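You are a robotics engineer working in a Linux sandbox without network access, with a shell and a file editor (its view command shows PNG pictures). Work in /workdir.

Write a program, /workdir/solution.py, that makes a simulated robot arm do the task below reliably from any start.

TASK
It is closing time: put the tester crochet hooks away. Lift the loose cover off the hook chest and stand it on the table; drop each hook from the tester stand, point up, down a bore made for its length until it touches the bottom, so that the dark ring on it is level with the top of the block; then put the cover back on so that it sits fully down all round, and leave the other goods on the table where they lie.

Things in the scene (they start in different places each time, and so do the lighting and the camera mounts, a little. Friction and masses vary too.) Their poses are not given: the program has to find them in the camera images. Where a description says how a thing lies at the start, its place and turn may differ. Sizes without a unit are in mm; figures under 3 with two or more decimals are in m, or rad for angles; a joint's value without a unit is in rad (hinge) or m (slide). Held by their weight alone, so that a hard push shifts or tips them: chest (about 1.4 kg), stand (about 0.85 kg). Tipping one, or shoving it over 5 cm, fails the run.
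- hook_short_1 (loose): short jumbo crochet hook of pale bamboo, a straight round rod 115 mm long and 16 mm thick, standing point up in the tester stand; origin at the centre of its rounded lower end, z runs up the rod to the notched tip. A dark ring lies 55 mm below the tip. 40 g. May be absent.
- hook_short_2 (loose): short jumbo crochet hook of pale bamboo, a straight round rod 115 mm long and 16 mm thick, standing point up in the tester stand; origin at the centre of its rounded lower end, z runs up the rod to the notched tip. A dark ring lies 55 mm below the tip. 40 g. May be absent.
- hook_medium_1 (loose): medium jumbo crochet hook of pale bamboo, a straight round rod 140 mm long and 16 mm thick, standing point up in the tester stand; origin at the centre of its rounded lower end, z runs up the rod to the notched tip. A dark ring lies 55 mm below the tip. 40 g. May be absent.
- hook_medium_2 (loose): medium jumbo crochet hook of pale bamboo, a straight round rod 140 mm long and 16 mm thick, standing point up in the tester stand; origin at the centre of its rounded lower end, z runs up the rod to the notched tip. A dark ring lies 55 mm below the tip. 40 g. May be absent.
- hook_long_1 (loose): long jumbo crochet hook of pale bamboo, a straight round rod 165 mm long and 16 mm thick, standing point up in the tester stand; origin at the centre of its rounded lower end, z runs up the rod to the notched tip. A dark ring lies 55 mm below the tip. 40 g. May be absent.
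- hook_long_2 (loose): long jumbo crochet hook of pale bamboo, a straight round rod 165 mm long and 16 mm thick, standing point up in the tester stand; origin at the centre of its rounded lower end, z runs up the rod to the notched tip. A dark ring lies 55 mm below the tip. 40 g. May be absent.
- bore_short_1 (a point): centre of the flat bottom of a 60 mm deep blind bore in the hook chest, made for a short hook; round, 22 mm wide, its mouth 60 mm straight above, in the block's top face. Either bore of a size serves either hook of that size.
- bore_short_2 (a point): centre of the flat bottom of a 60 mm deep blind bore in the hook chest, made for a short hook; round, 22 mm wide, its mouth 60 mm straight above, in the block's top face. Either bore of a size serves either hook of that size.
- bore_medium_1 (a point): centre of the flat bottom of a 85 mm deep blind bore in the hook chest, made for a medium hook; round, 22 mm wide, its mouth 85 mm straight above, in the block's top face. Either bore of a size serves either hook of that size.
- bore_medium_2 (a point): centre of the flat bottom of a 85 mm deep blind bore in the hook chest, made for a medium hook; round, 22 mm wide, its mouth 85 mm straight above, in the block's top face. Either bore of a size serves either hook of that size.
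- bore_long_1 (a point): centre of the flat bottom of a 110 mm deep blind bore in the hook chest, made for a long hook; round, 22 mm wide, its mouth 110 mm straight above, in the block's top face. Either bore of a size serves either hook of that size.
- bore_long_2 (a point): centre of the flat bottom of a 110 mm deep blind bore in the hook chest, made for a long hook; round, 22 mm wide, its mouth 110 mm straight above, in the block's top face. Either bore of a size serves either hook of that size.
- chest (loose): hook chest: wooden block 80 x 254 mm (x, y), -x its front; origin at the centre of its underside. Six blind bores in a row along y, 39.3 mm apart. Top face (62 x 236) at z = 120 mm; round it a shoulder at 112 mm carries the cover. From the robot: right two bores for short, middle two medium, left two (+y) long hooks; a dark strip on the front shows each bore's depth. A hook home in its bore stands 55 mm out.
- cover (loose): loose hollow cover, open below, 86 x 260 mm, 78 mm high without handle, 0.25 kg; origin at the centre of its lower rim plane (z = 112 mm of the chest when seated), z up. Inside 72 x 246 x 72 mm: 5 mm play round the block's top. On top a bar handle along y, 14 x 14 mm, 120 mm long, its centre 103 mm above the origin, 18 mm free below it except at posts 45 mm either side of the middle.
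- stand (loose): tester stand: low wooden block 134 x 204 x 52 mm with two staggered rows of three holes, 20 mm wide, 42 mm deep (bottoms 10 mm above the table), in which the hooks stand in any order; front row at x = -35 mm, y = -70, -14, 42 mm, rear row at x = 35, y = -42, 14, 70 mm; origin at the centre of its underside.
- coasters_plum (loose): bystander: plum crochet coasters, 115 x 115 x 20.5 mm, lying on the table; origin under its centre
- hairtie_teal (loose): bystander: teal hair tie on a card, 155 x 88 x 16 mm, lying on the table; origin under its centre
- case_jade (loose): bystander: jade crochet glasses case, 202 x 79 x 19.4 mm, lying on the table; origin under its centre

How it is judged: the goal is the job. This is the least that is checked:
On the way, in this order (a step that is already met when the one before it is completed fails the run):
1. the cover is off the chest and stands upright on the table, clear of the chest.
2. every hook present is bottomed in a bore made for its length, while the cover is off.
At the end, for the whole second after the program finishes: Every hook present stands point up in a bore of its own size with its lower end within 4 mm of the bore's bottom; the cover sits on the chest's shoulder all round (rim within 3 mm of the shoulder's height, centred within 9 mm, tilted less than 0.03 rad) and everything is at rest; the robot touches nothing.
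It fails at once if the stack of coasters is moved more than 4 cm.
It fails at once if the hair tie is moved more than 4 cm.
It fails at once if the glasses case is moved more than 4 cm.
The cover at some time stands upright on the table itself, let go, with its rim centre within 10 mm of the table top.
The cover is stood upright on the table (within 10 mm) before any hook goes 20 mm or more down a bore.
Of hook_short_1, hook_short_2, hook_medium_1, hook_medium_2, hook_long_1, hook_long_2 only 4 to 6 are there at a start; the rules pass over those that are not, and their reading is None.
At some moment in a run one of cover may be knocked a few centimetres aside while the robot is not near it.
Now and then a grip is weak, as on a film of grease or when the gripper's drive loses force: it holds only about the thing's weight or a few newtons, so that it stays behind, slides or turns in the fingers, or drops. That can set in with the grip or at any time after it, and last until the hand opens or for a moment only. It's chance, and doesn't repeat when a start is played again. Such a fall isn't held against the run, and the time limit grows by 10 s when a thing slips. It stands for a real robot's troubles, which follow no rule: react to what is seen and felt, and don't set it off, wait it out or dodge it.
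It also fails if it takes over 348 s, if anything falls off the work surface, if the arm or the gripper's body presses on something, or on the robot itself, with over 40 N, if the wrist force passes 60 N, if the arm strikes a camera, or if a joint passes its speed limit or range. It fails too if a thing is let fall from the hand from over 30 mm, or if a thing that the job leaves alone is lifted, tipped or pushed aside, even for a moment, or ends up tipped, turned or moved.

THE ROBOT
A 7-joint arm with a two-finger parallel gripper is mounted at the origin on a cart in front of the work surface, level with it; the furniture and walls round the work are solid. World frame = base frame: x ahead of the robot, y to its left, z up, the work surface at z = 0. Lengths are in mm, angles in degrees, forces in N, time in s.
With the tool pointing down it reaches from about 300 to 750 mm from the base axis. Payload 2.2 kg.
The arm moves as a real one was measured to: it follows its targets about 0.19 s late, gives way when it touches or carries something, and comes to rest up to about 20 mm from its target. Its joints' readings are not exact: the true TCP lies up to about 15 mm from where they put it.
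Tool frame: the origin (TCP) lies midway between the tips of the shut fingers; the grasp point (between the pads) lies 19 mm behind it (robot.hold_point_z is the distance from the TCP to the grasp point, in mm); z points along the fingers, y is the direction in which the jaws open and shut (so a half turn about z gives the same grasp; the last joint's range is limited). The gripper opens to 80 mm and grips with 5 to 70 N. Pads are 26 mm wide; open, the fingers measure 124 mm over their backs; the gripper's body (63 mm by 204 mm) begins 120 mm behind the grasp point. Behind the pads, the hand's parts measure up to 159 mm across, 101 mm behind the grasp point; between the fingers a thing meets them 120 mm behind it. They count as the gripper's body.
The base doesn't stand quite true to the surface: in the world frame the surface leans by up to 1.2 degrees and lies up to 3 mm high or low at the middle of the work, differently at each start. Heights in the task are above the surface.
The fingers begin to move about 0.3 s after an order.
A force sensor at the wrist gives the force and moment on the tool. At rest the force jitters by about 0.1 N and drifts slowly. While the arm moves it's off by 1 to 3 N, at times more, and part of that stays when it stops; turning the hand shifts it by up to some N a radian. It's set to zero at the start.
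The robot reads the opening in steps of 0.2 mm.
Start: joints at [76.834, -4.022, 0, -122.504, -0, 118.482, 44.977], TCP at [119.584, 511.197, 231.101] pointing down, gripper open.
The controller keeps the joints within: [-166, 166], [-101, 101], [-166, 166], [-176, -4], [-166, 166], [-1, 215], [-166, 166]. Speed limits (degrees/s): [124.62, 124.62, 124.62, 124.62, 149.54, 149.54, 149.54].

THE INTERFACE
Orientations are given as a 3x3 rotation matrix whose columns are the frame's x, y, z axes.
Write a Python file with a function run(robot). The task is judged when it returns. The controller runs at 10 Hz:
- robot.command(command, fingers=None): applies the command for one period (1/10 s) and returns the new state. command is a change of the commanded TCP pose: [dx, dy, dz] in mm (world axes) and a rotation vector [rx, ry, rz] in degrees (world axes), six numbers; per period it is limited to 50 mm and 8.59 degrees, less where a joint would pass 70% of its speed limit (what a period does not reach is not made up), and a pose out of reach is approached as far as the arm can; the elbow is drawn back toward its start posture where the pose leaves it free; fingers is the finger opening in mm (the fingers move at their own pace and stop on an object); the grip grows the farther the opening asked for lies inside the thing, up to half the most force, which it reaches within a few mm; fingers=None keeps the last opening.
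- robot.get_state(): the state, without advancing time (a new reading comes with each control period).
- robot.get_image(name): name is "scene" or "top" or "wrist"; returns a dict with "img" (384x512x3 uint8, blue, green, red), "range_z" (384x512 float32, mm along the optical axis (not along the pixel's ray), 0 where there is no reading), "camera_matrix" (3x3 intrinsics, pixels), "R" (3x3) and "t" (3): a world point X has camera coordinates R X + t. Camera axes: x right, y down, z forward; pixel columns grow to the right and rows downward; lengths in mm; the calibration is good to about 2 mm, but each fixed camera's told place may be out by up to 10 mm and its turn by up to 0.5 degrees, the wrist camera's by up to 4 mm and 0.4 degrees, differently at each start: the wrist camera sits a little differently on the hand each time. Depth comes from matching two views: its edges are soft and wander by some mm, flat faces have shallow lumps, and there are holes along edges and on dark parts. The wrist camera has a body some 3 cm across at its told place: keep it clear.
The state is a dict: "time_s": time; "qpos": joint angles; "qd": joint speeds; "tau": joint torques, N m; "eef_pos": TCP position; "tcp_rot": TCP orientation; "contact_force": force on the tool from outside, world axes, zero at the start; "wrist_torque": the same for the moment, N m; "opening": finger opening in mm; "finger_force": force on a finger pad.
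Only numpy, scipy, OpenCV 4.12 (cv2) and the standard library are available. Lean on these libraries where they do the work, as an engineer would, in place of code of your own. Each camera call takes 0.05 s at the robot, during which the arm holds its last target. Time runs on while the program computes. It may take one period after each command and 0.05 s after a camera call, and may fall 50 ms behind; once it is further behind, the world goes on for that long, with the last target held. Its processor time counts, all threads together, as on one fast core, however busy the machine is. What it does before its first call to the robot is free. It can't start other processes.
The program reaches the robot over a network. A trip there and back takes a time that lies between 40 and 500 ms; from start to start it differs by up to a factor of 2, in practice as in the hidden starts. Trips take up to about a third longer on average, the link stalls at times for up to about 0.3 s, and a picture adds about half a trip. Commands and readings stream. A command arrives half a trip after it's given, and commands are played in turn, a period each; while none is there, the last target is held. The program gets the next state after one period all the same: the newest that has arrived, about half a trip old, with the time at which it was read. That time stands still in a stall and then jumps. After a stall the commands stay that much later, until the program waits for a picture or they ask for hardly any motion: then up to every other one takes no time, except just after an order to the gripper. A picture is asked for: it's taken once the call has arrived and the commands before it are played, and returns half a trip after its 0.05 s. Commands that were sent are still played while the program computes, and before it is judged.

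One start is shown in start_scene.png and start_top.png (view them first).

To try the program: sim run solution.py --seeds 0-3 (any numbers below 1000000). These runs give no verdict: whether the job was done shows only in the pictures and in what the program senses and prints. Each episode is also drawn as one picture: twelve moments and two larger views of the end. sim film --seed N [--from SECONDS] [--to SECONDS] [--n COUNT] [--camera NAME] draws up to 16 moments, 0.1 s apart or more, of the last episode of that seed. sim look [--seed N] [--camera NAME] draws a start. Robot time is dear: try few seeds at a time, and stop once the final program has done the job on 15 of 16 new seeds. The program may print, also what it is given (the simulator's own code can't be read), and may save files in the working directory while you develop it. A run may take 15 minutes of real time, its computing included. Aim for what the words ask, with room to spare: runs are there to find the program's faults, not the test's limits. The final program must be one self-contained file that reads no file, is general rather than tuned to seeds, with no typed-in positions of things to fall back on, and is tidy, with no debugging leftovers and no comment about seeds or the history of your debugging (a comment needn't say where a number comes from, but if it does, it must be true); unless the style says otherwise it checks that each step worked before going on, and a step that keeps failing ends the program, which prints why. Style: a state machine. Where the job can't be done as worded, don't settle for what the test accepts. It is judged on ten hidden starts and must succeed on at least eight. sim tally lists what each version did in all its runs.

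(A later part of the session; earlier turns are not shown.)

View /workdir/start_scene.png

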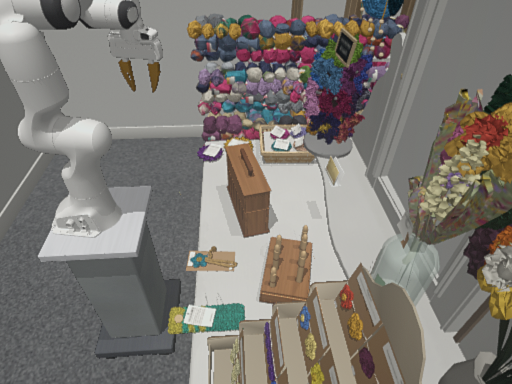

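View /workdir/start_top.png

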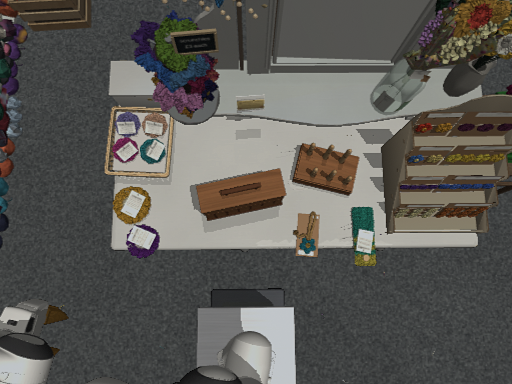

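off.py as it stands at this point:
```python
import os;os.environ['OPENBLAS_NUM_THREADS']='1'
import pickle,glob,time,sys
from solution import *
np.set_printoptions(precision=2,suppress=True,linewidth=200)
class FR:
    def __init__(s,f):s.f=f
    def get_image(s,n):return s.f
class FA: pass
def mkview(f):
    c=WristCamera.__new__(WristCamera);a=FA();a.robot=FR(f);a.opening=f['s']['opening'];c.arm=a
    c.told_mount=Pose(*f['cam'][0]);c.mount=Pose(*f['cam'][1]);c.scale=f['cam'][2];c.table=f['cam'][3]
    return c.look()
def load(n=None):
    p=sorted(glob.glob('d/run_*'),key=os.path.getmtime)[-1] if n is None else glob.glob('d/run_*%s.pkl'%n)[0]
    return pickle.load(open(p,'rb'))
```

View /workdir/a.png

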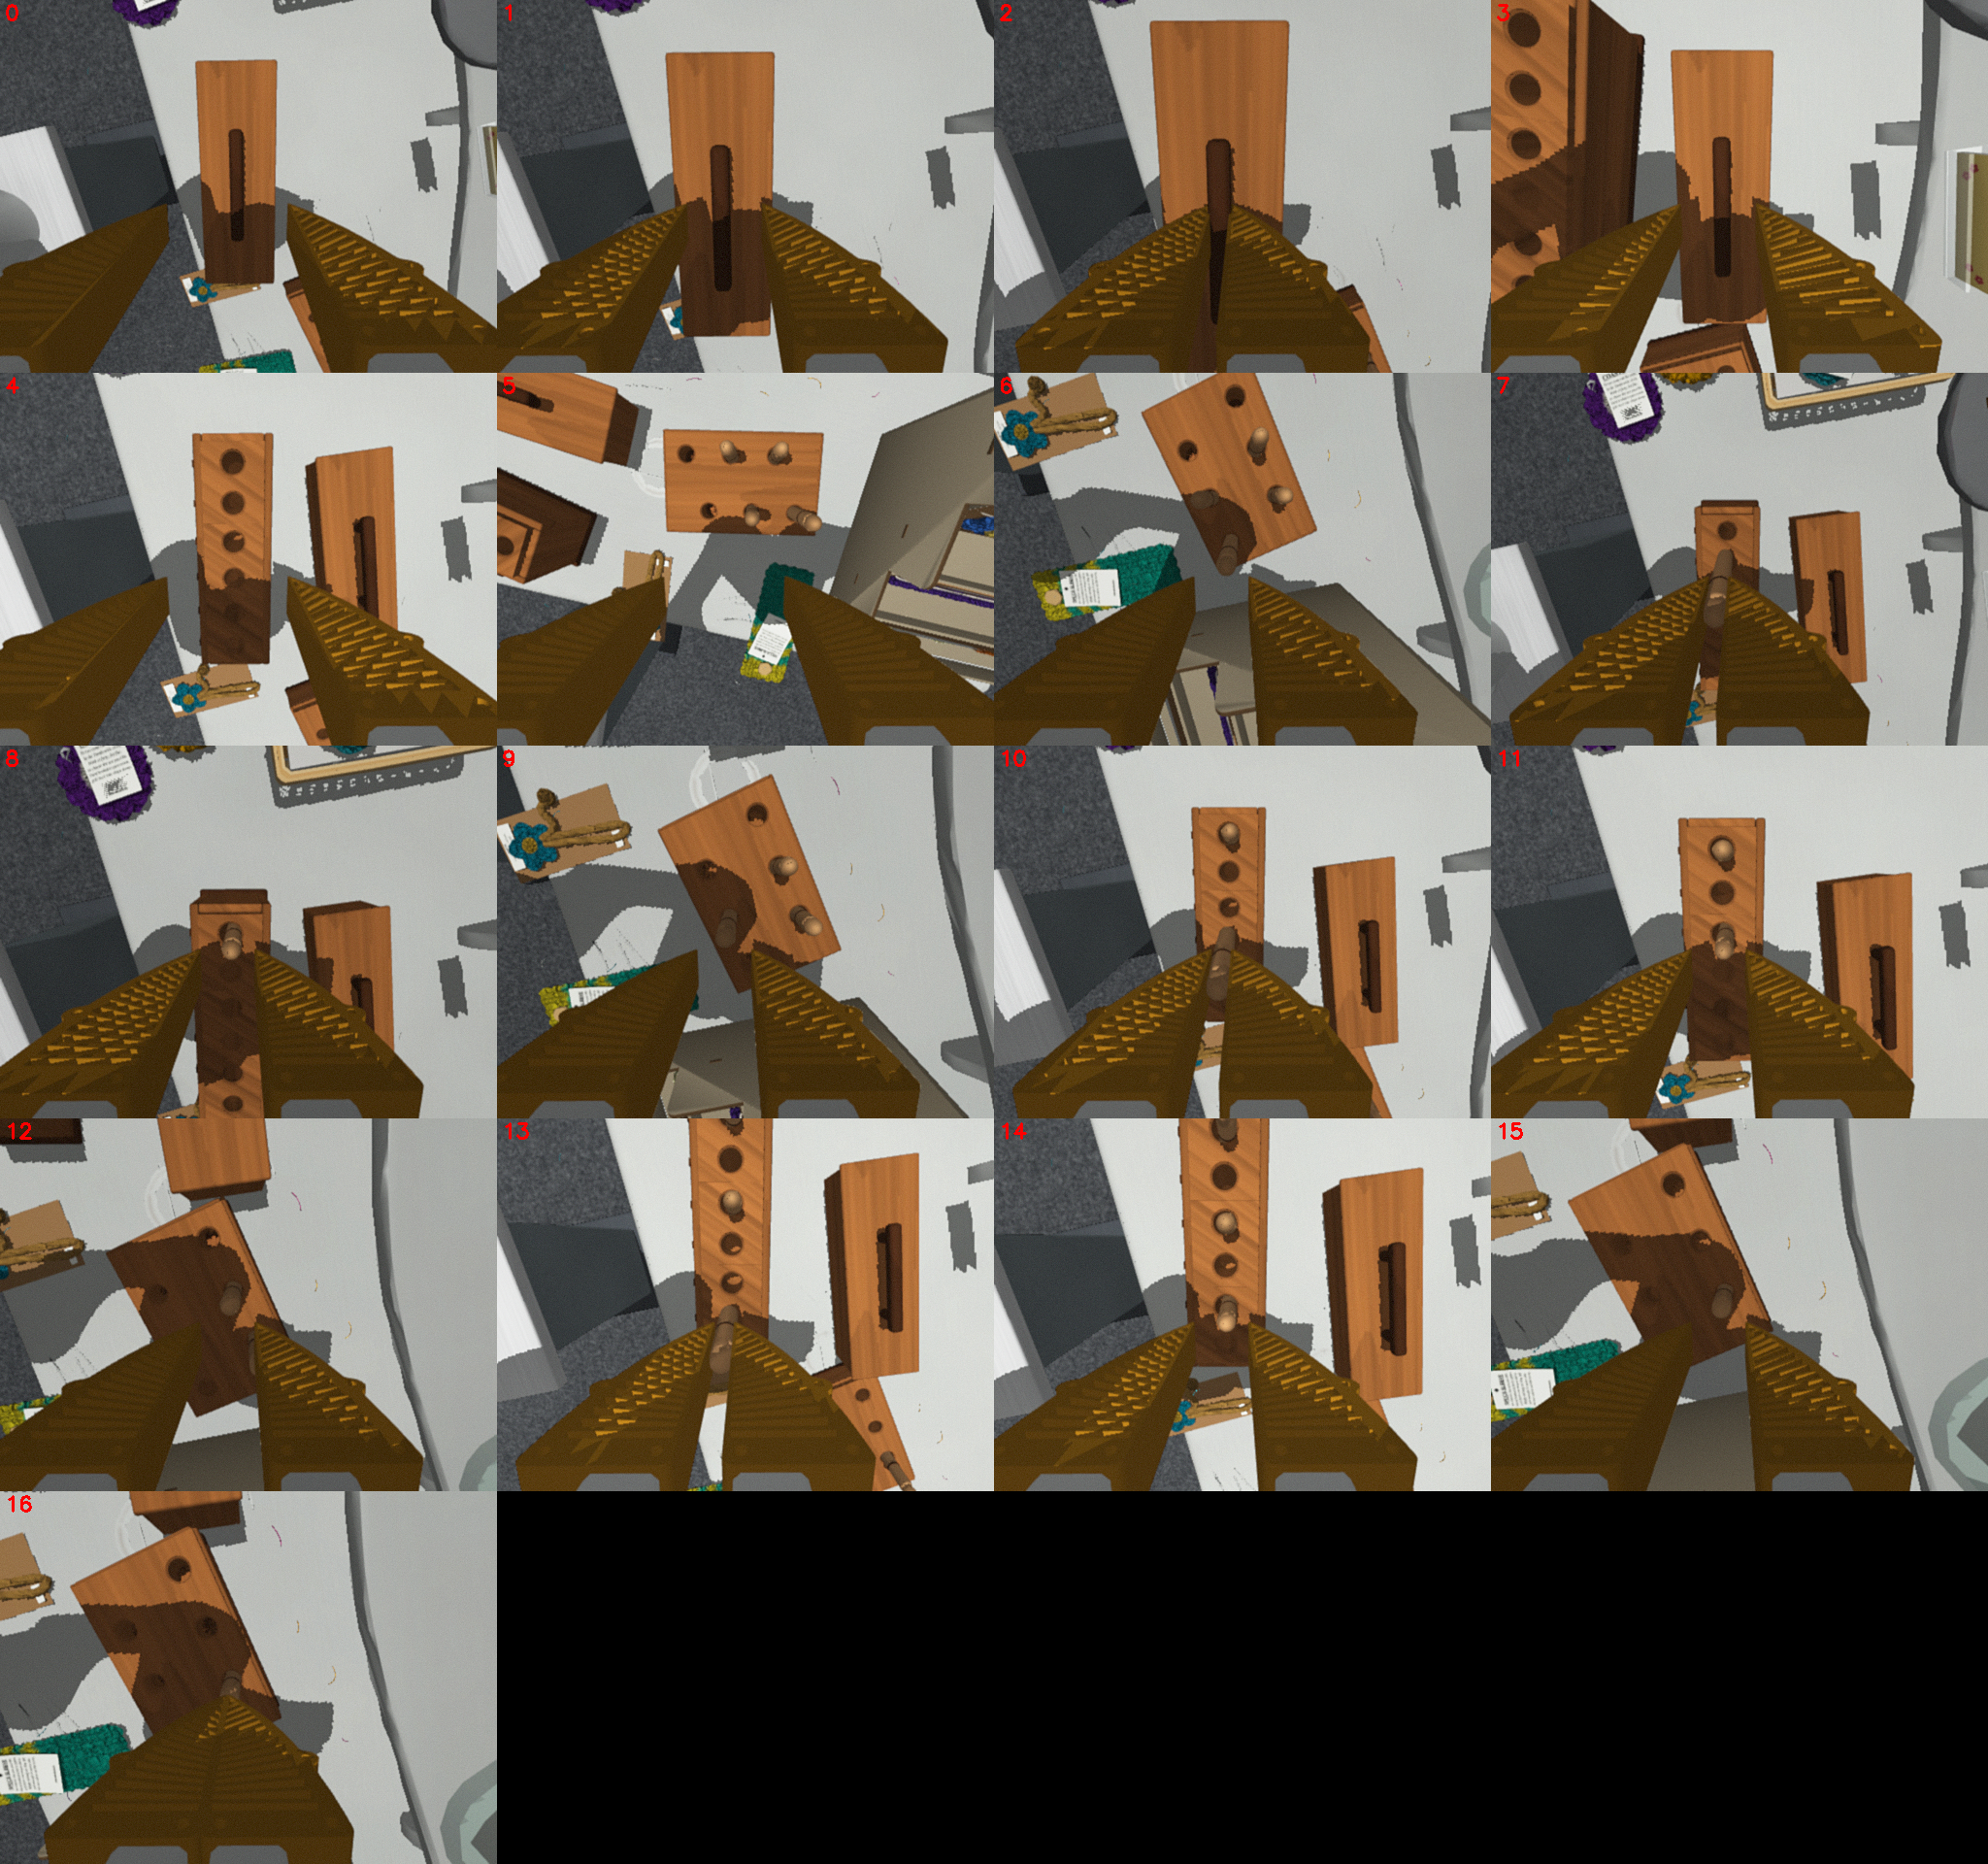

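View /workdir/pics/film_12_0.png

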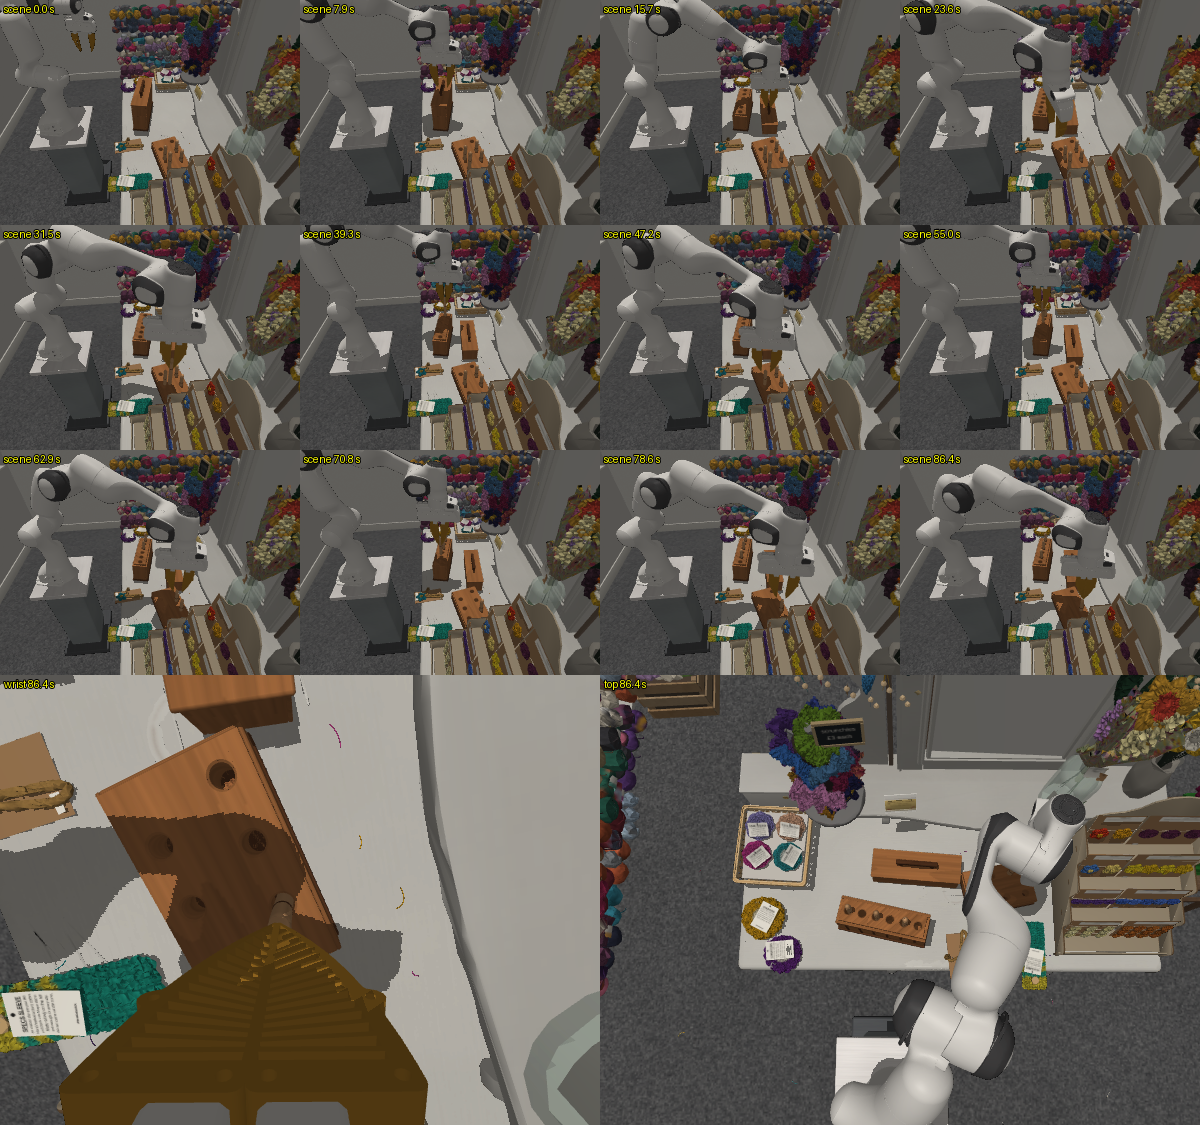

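```bash
cd /workdir; cat > t3.py <<'E'
from off import *
r=load();S=[f for f in r['shots'] if f['name']=='wrist'][1:]
rows=[]
for i in(7,10,13):
    v=mkview(S[i]);T=v.in_hand
    im=np.full((720,1000,3),255,np.uint8)
    k=v.valid&(abs(T[...,1])<14)&(abs(T[...,0])<40)&(T[...,2]>-60)&(T[...,2]<170)
    for p,so in zip(T[k],v.solid[k]):
        c=(0,0,0) if so else (0,0,255)
        if abs(p[1])<3:cv2.circle(im,(int(250+4*p[2]),int(180-4*p[0])),1,c)
        if p[0]>0:cv2.circle(im,(int(250+4*p[2]),int(540-4*p[1])),1,c)
    for y in(180-32,180,212,540-32,572):cv2.line(im,(0,y),(1000,y),(255,150,0))
    cv2.line(im,(90,0),(90,720),(255,150,0));x=int(250+4*(S[i]['length']-40));cv2.line(im,(x,0),(x,720),(255,150,0))
    rows.append(np.hstack([im,cv2.resize(S[i]['img'][160:280,190:280],None,fx=6,fy=6,interpolation=cv2.INTER_CUBIC)]))
cv2.imwrite('a.png',np.vstack(rows))
E
python3 t3.py
```

View /workdir/a.png

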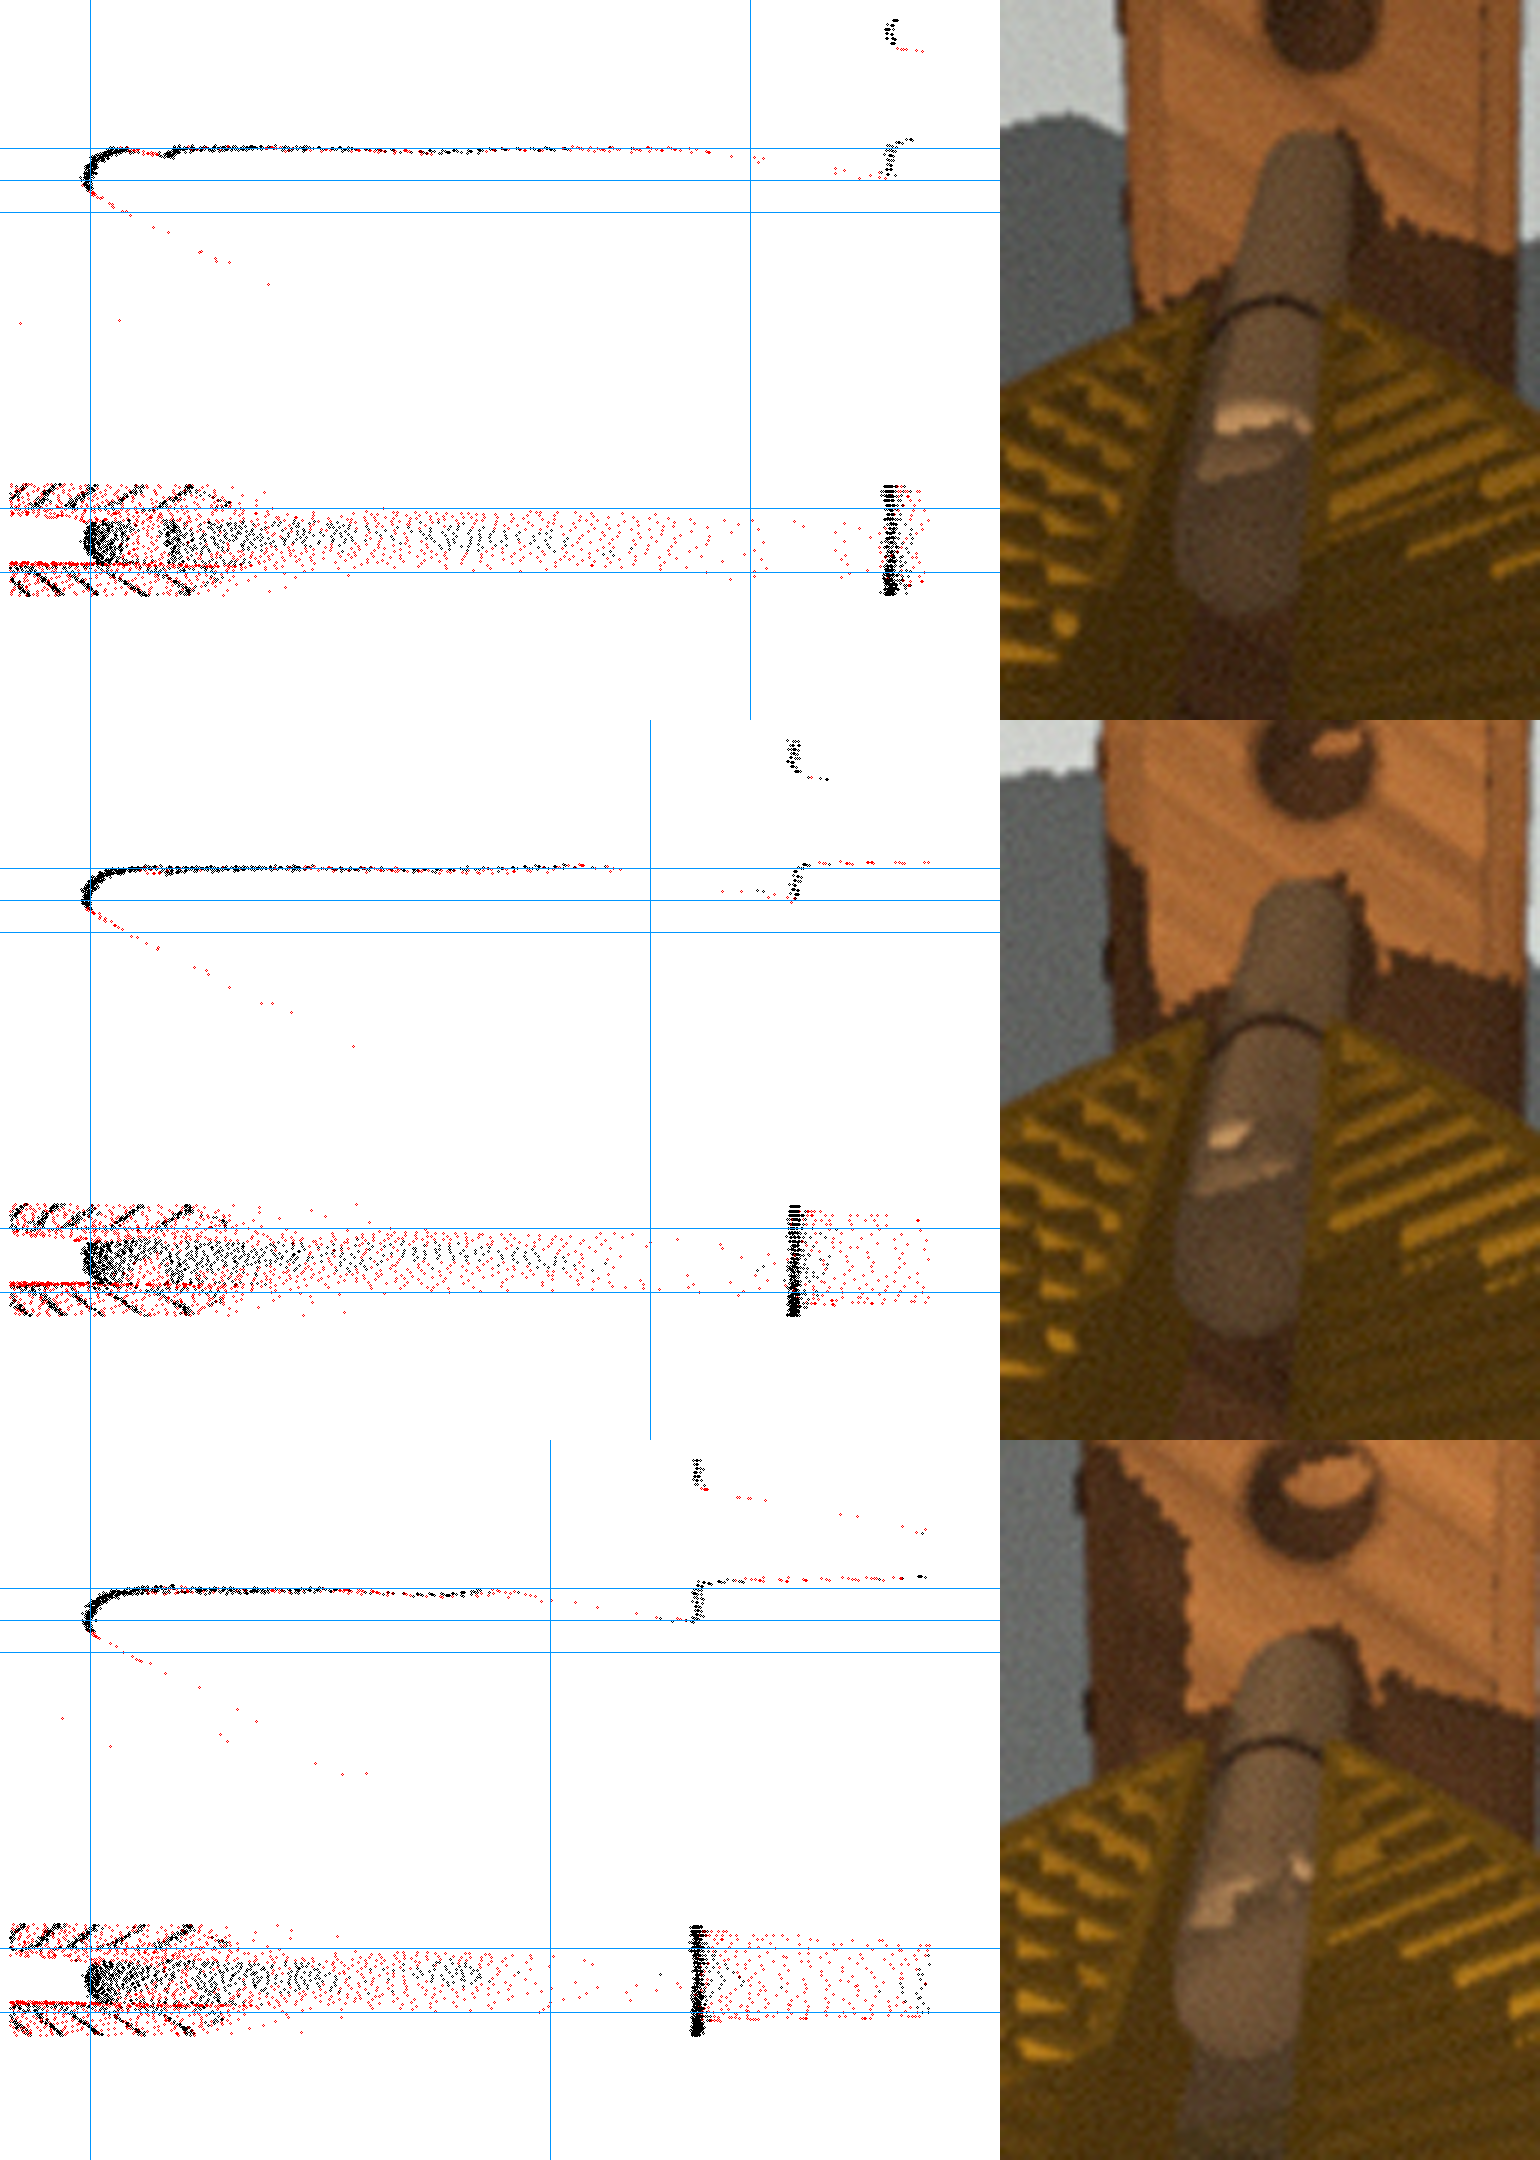

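```bash
cd /workdir; cat > exp_tail.py <<'E'

def ins(self):
    arm, hook = self.arm, self.hook
    if arm.empty:
        arm.release(); self.hooks.append(hook); return self.next_hook
    self.n = getattr(self, 'n', -1) + 1
    butt = (hook.length - HOOK_GRIP_DEPTH) * Z
    R = self.chest.R @ JAWS_ALONG_X
    height = max([h.tip[2] for h in self.hooks] + [CHEST_TOP + 15]) + 25
    goal = placing(butt, self.chest.world(BORE_MOUTHS[3] + [0, -20, 35]), R)
    wp = [reachable(p.shifted((height - p.world(butt)[2]) * Z), butt) for p in (arm.reference, goal)]
    path = arm.path(wp, 200, butt)
    for i, arm.reference in enumerate(path):
        if i == int(len(path) * (.25, .45, .6, .35, .8, .1)[self.n]) - 3: arm.fingers = 20
        arm.step()
    arm.fingers = WIDE
    if not self.hooks:
        for y in (-330, -180, -30):
            self.look_from(Pose(np.array([470, y, 260.]), upright(-90) @ JAWS_ALONG_X))
        self.look_from(Pose(np.array([330, 330, 330.]), upright(0) @ JAWS_ALONG_X))
        self.robot.get_image('top'); self.robot.get_image('scene')
        return None
    return self.next_hook
Job.insert_hook = ins
E
cat solution.py exp_tail.py dev_tail.py > exp.py; sim run exp.py --seeds 2-3 | cut -c1-150
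```

```text
seed 2: ran (87.76 s, 1.07 s of it while the program computed)
  peaks (forces smoothed over 0.04 s; joint_speed as a share of its limit): {'wrist_N': 6.16, 'joint_speed': 0.36}
  printed:
    [ 10.9 s] parking (array([486.,  20.,   0.]), np.int64(-10)) 50.214468330818285
    [ 16.1 s] parked True [1.67 0.5  3.27]
    [ 18.1 s] -0.18364159214436526 0.09746909743145679
    [ 20.5 s] chest [-1.73  3.33  0.75] 0.22467730999075997
    [ 20.5 s] [None, None, None, None, None, None]
    [ 23.4 s] hook 0 [  1.     0.94 122.78] 164.7844651269462
    [ 23.4 s] hook 1 [  1.     0.31 122.69] 164.68577440583803
    [ 23.4 s] hook 2 [ 0.28 -0.94 72.66] 114.65840373800462
    [ 23.4 s] hook 3 [-0.9   1.17 98.19] 140.19148532073118
    [ 23.4 s] hook 4 [-1.36 -0.23 73.12] 115.11516240488496
    [ 23.4 s] hook 5 [-0.74 -1.52 97.96] 139.95539434161176
    [ 23.4 s] clear [86, 62, 107, 45, 115, 46, 100, 49, 43, 57]
    [ 26.2 s] tip [ 0.33  2.8  -0.97]
    [ 29.0 s] grip 13.122
    [ 32.6 s] clear [35, 15, 53, 15, 64, 20, 70, 12, 28, 45]
    [ 35.4 s] tip [ 0.41  2.14 -2.58]
    [ 38.4 s] grip 13.122
    [ 42.2 s] clear [83, 83, 83, 85, 82, 91, 85, 101, 107, 104]
    [ 44.3 s] tip [1.54 7.17 0.22]
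    [ 47.9 s] grip 13.122
    [ 51.1 s] clear [40, 32, 45, 12, 62, 4, 49, -5, 7, -4]
    [ 53.5 s] tip [ 1.91  3.44 -2.59]
    [ 56.7 s] grip 14.094000000000001
    [ 60.2 s] clear [105, 104, 106, 96, 104, 88, 107, 85, 88, 86]
    [ 62.5 s] tip [0.9  5.62 0.57]
    [ 65.3 s] grip 11.907
    [ 68.4 s] clear [62, 65, 65, 66, 62, 54, 64, 48, 54, 49]
    [ 70.7 s] tip [-2.29 14.83 -1.99]
    [ 73.6 s] grip 11.907
    d/run_17153484.pkl
seed 3: ran (76.28 s, 1.14 s of it while the program computed)
  peaks (forces smoothed over 0.04 s; joint_speed as a share of its limit): {'wrist_N': 5.67, 'joint_speed': 0.36}
  printed:
    [ 10.0 s] parking (array([450.,  80.,   0.]), np.int64(-5)) 35.46707402026232
    [ 14.9 s] parked True [1.72 1.22 2.15]
    [ 17.3 s] -0.010437368381044365 0.014452199506425546
    [ 19.4 s] chest [-2.18  2.58 -0.59] 0.17911100363153665
    [ 19.4 s] [None, None, None, None, None, None]
    [ 22.3 s] hook 0 [ 0.7   1.21 72.27] 114.26582523196518
    [ 22.3 s] hook 1 [  0.58  -0.25 122.57] 164.57120853101395
    [ 22.3 s] hook 2 [ 0.53 -1.51 72.53] 114.53175369006976
    [ 22.3 s] hook 4 [-0.7  -0.68 98.13] 140.1262648498363
    [ 22.3 s] hook 5 [-0.68 -2.01 97.68] 139.6808936908438
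    [ 22.3 s] clear [99, 78, 123, 66, 129, 61, 111, 70, 60, 68]
    [ 24.6 s] tip [ 0.43  3.12 -0.99]
    [ 27.0 s] grip 13.122
    [ 30.9 s] clear [92, 91, 92, 95, 91, 100, 97, 110, 125, 128]
    [ 33.1 s] tip [6.74 6.69 0.59]
    [ 35.8 s] grip 13.122
    [ 39.0 s] clear [88, 88, 89, 92, 88, 80, 90, 78, 83, 77]
    [ 41.6 s] tip [ 2.92  4.28 -0.81]
    [ 44.2 s] grip 13.122
    [ 47.7 s] clear [112, 112, 113, 114, 112, 100, 115, 95, 101, 95]
    [ 50.0 s] tip [-8.92 13.5  -1.  ]
    [ 52.8 s] grip 14.58
    [ 56.2 s] clear [40, 18, 64, 8, 58, 12, 47, 12, 7, 18]
    [ 59.0 s] tip [-5.16  3.6  -1.64]
    [ 61.8 s] grip 11.907
    d/run_17116774.pkl
seed 2 drawn, picture: /workdir/pics/film_14_2.png
seed 3 drawn, picture: /workdir/pics/film_14_3.png
2 run
```

```bash
cd /workdir; cat > t4.py <<'E'
from off import *
rows=[];z=[]
for n in('17153484','17116774'):
    S=load(n)['shots']
    rows.append(np.hstack([S[i]['img'] for i in(-6,-5,-4)]+[cv2.resize(S[-2]['img'][80:272,160:416],None,fx=2,fy=2,interpolation=cv2.INTER_CUBIC)]))
    z.append(cv2.resize(S[-5]['img'][0:250,60:460],None,fx=4,fy=4,interpolation=cv2.INTER_CUBIC))
cv2.imwrite('a.png',np.vstack(rows));cv2.imwrite('b.png',np.vstack(z))
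E
python3 t4.py
```

View /workdir/a.png

View /workdir/b.png

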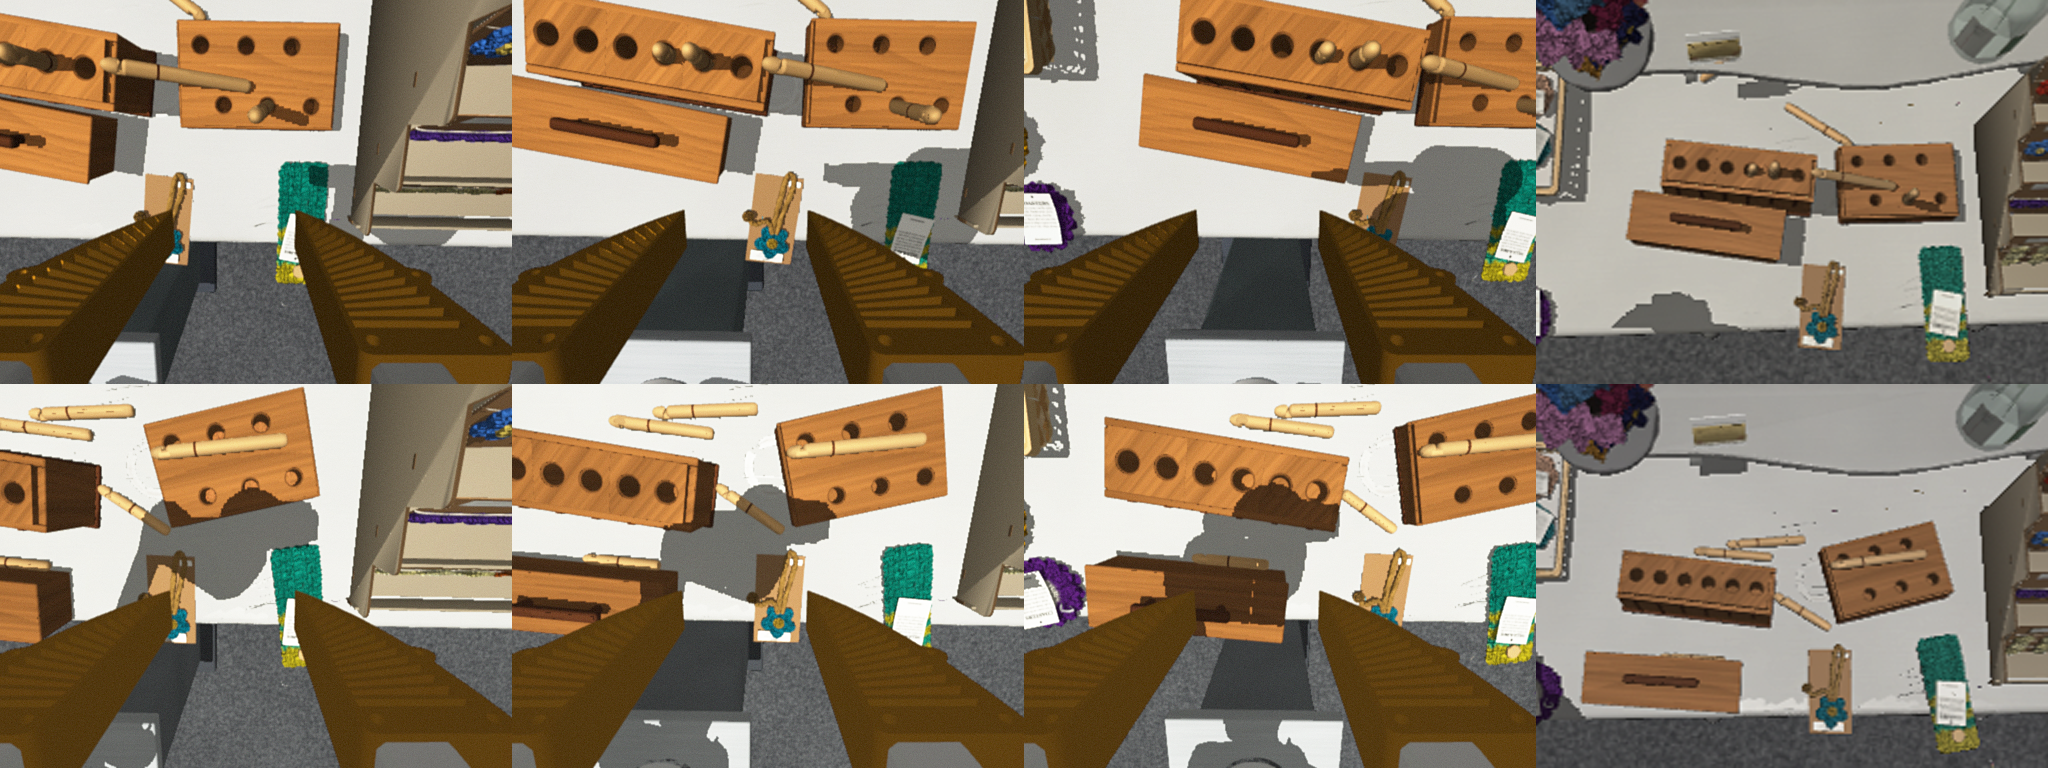

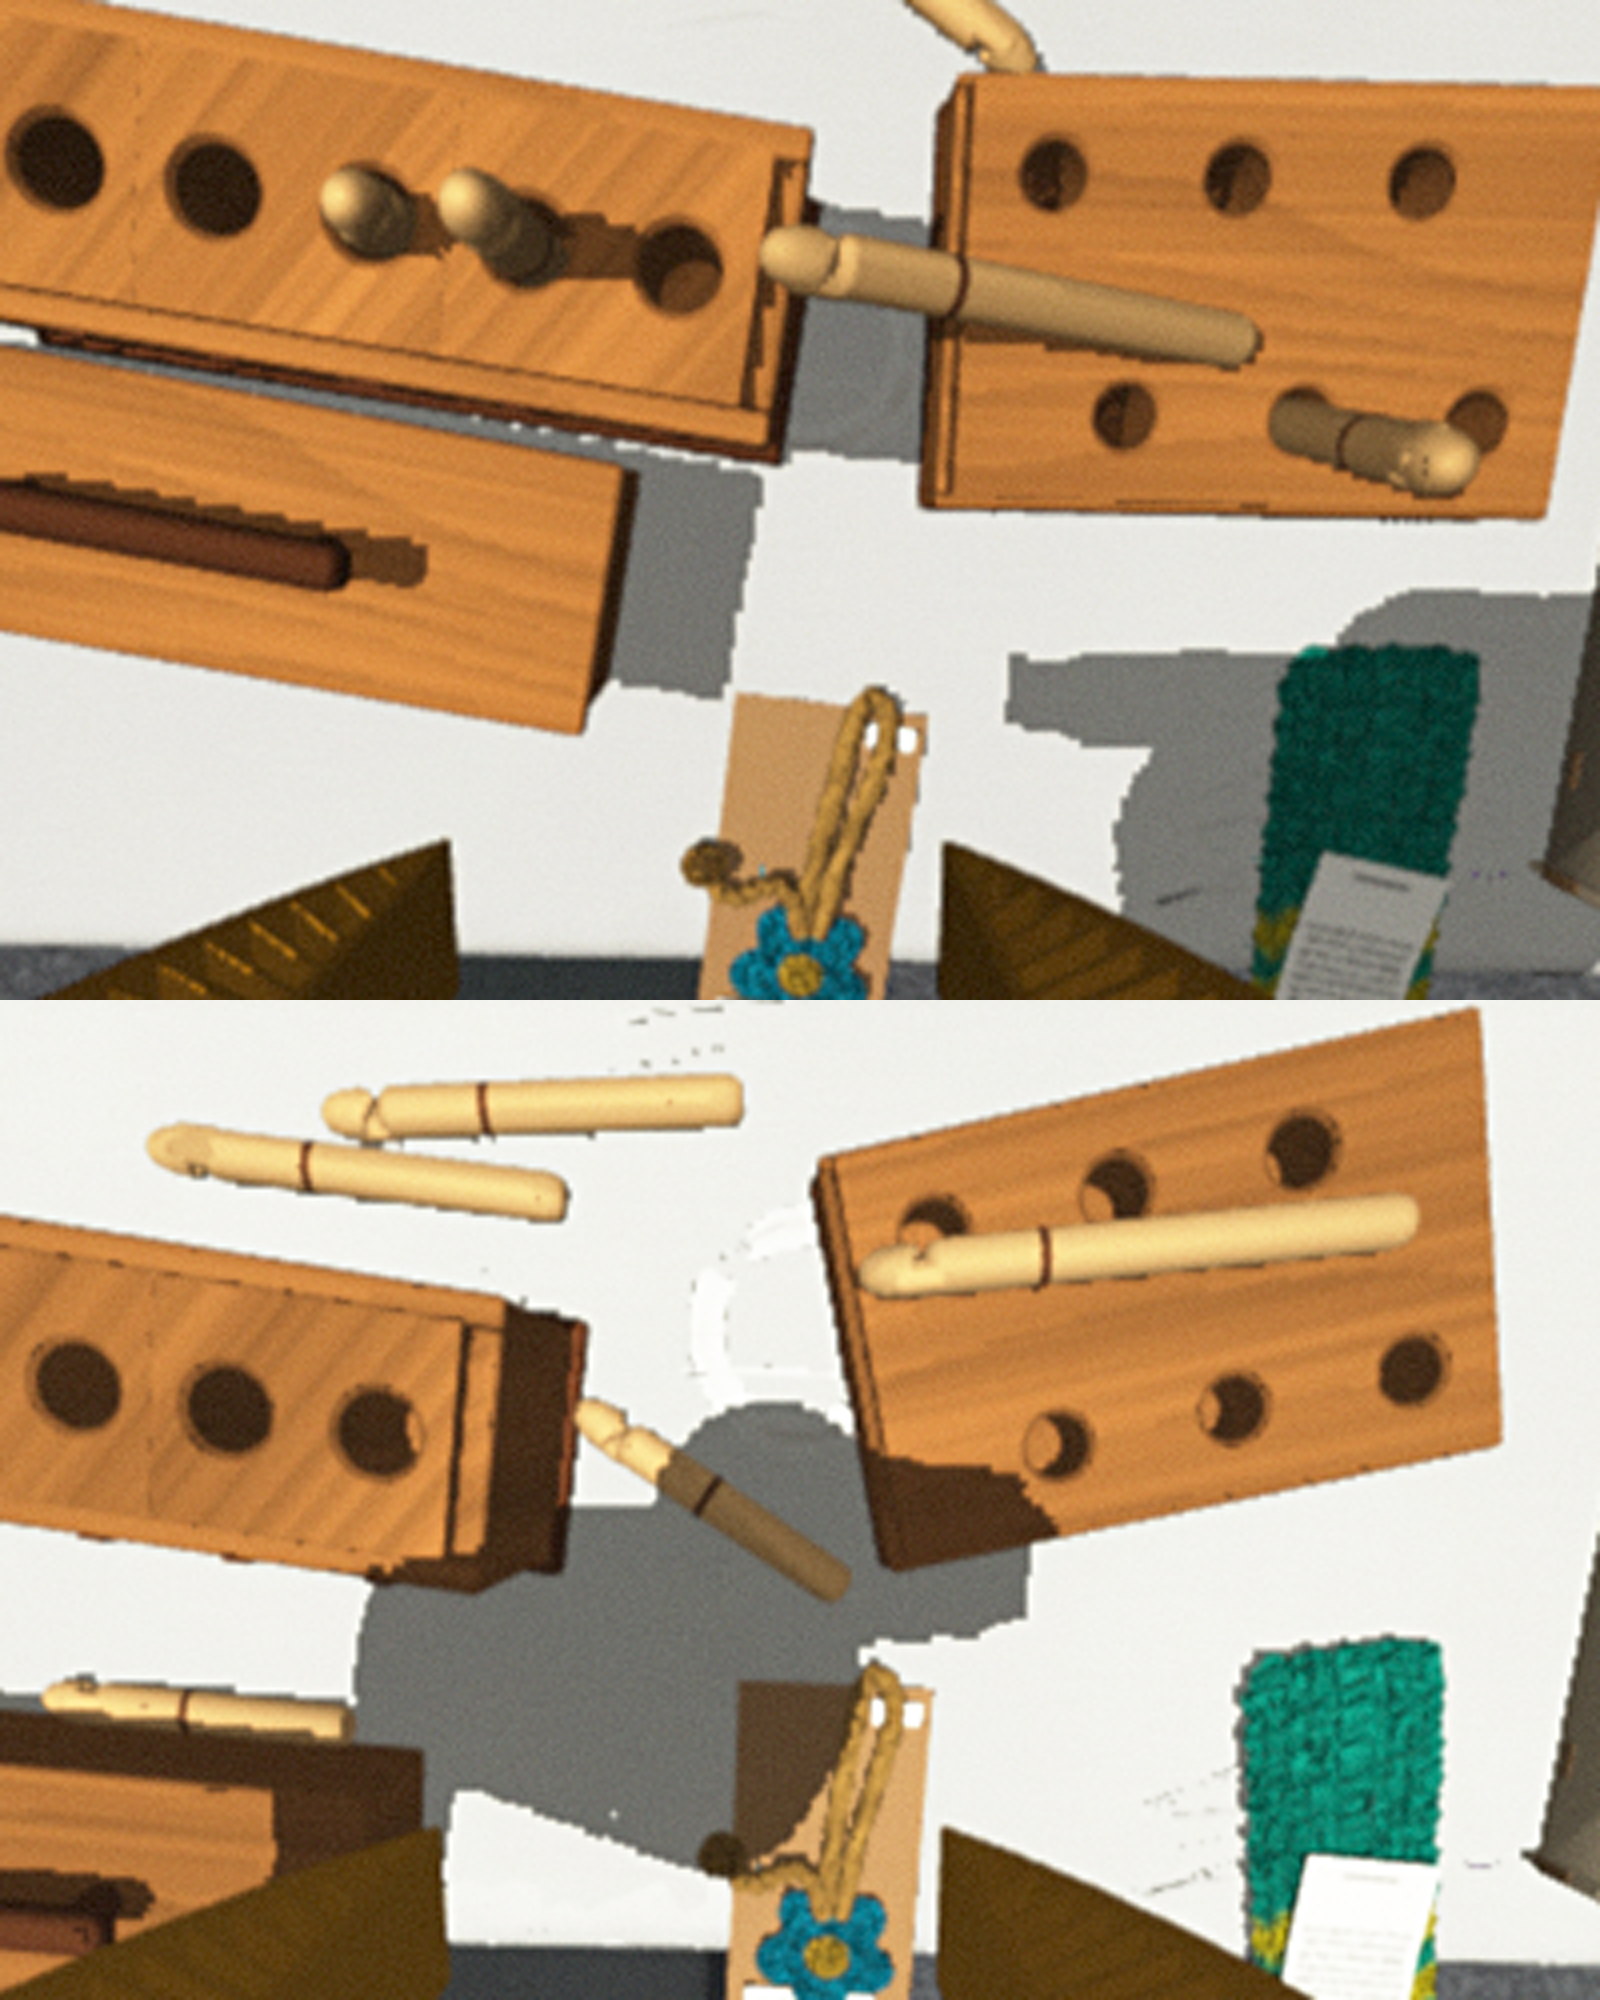

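```bash
cd /workdir; cat > t5.py <<'E'
from off import *
ims=[]
for n,idx in(('17153484',(-6,-5)),('17116774',(-6,-5)),('16901063',(7,14))):
  S=load(n)['shots']
  for i in idx:
    v=mkview(S[i]);im=cv2.blur(v.image.astype(np.float32),(3,3))+1
    t=v.solid&(abs(v.height(v.points))<2)&(v.redness()<.13);w=np.median(im[t]/im[t][:,2:],axis=0);print(w)
    g=im[...,1]/im[...,2]/w[1]
    ims.append(cv2.applyColorMap(np.uint8(np.clip((g-.5)/.5*255,0,255)),cv2.COLORMAP_TURBO))
ims[0][:20]=cv2.applyColorMap(np.uint8(np.tile(np.arange(512)/2,(20,1))),cv2.COLORMAP_TURBO)
for k in range(6):ims[0][:30,int(k*102.2)]=0
cv2.imwrite('a.png',np.vstack([np.hstack(ims[:3]),np.hstack(ims[3:])]))
T=v.in_hand[v.solid];op=S[14]['s']['opening']
for z in range(0,-125,-10):
    k=(abs(T[:,2]-z)<2)&(abs(T[:,0])<25)&(abs(T[:,1])<90)
    if k.sum()>5:print(z,np.percentile(abs(T[k,1]),99)-op/2,np.percentile(T[k,0],99))
E
python3 t5.py
```

View /workdir/a.png

```text
[0.98 1.   1.  ]
[0.97 1.   1.  ]
[0.98 1.   1.  ]
[0.98 1.   1.  ]
[0.99 1.01 1.  ]
[0.99 1.01 1.  ]
-10 5.212161110767333 12.298613311390708
-20 9.838248519610374 12.521091978457427
-30 14.901773652795985 12.798826709076236
-40 18.861816758117275 12.929815236462268
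-50 23.539247211291308 12.81059668938962
-60 26.883092837098875 12.81304945868111
-70 30.10627694599172 13.021534632089084
-80 36.66696864756827 13.049176561556315
-90 35.67268864517189 13.078261525557837
-100 36.376551587454045 13.079435787958833
-110 37.44773445431103 13.197532326807345
-120 38.3314710452058 13.378459039182738
```

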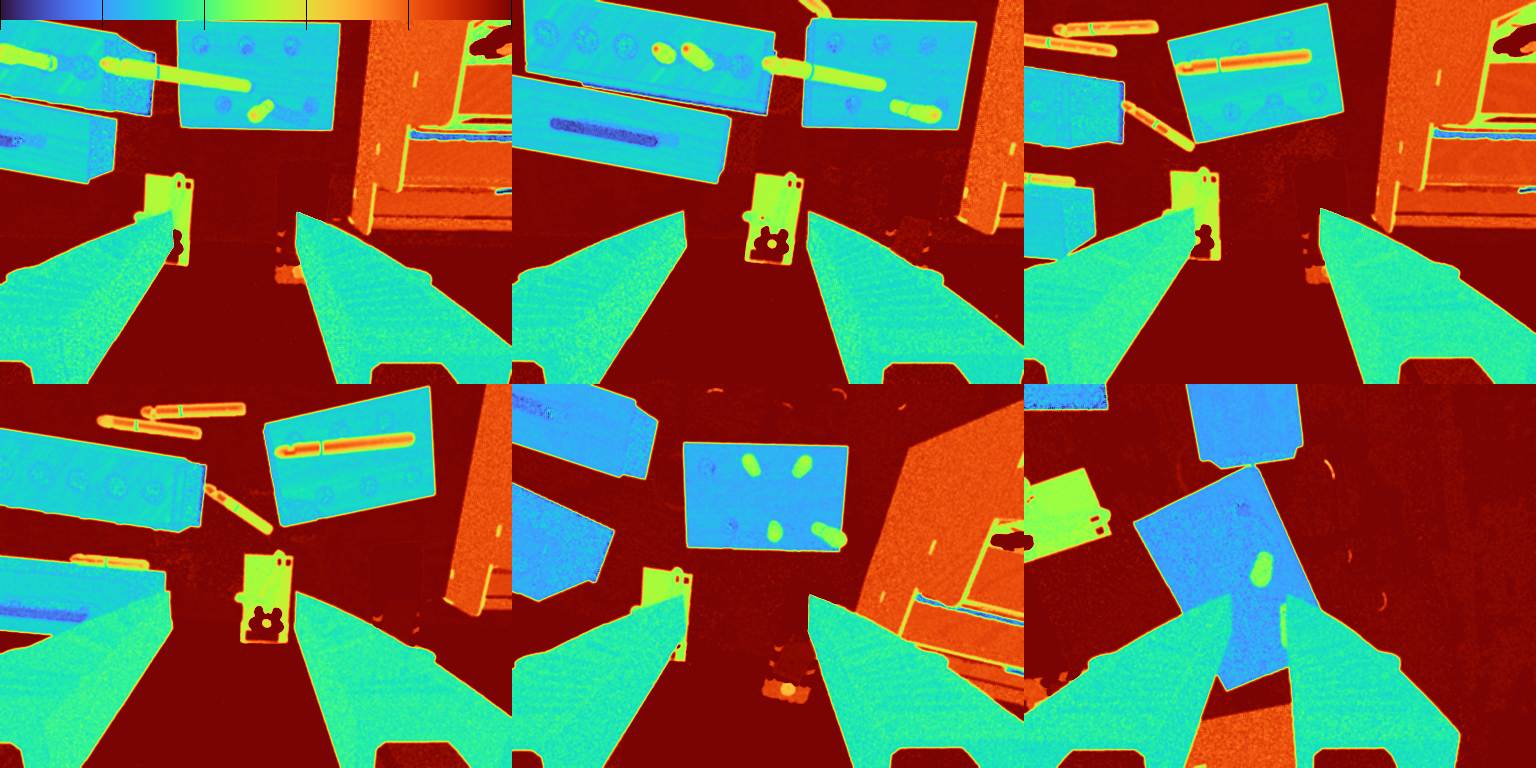

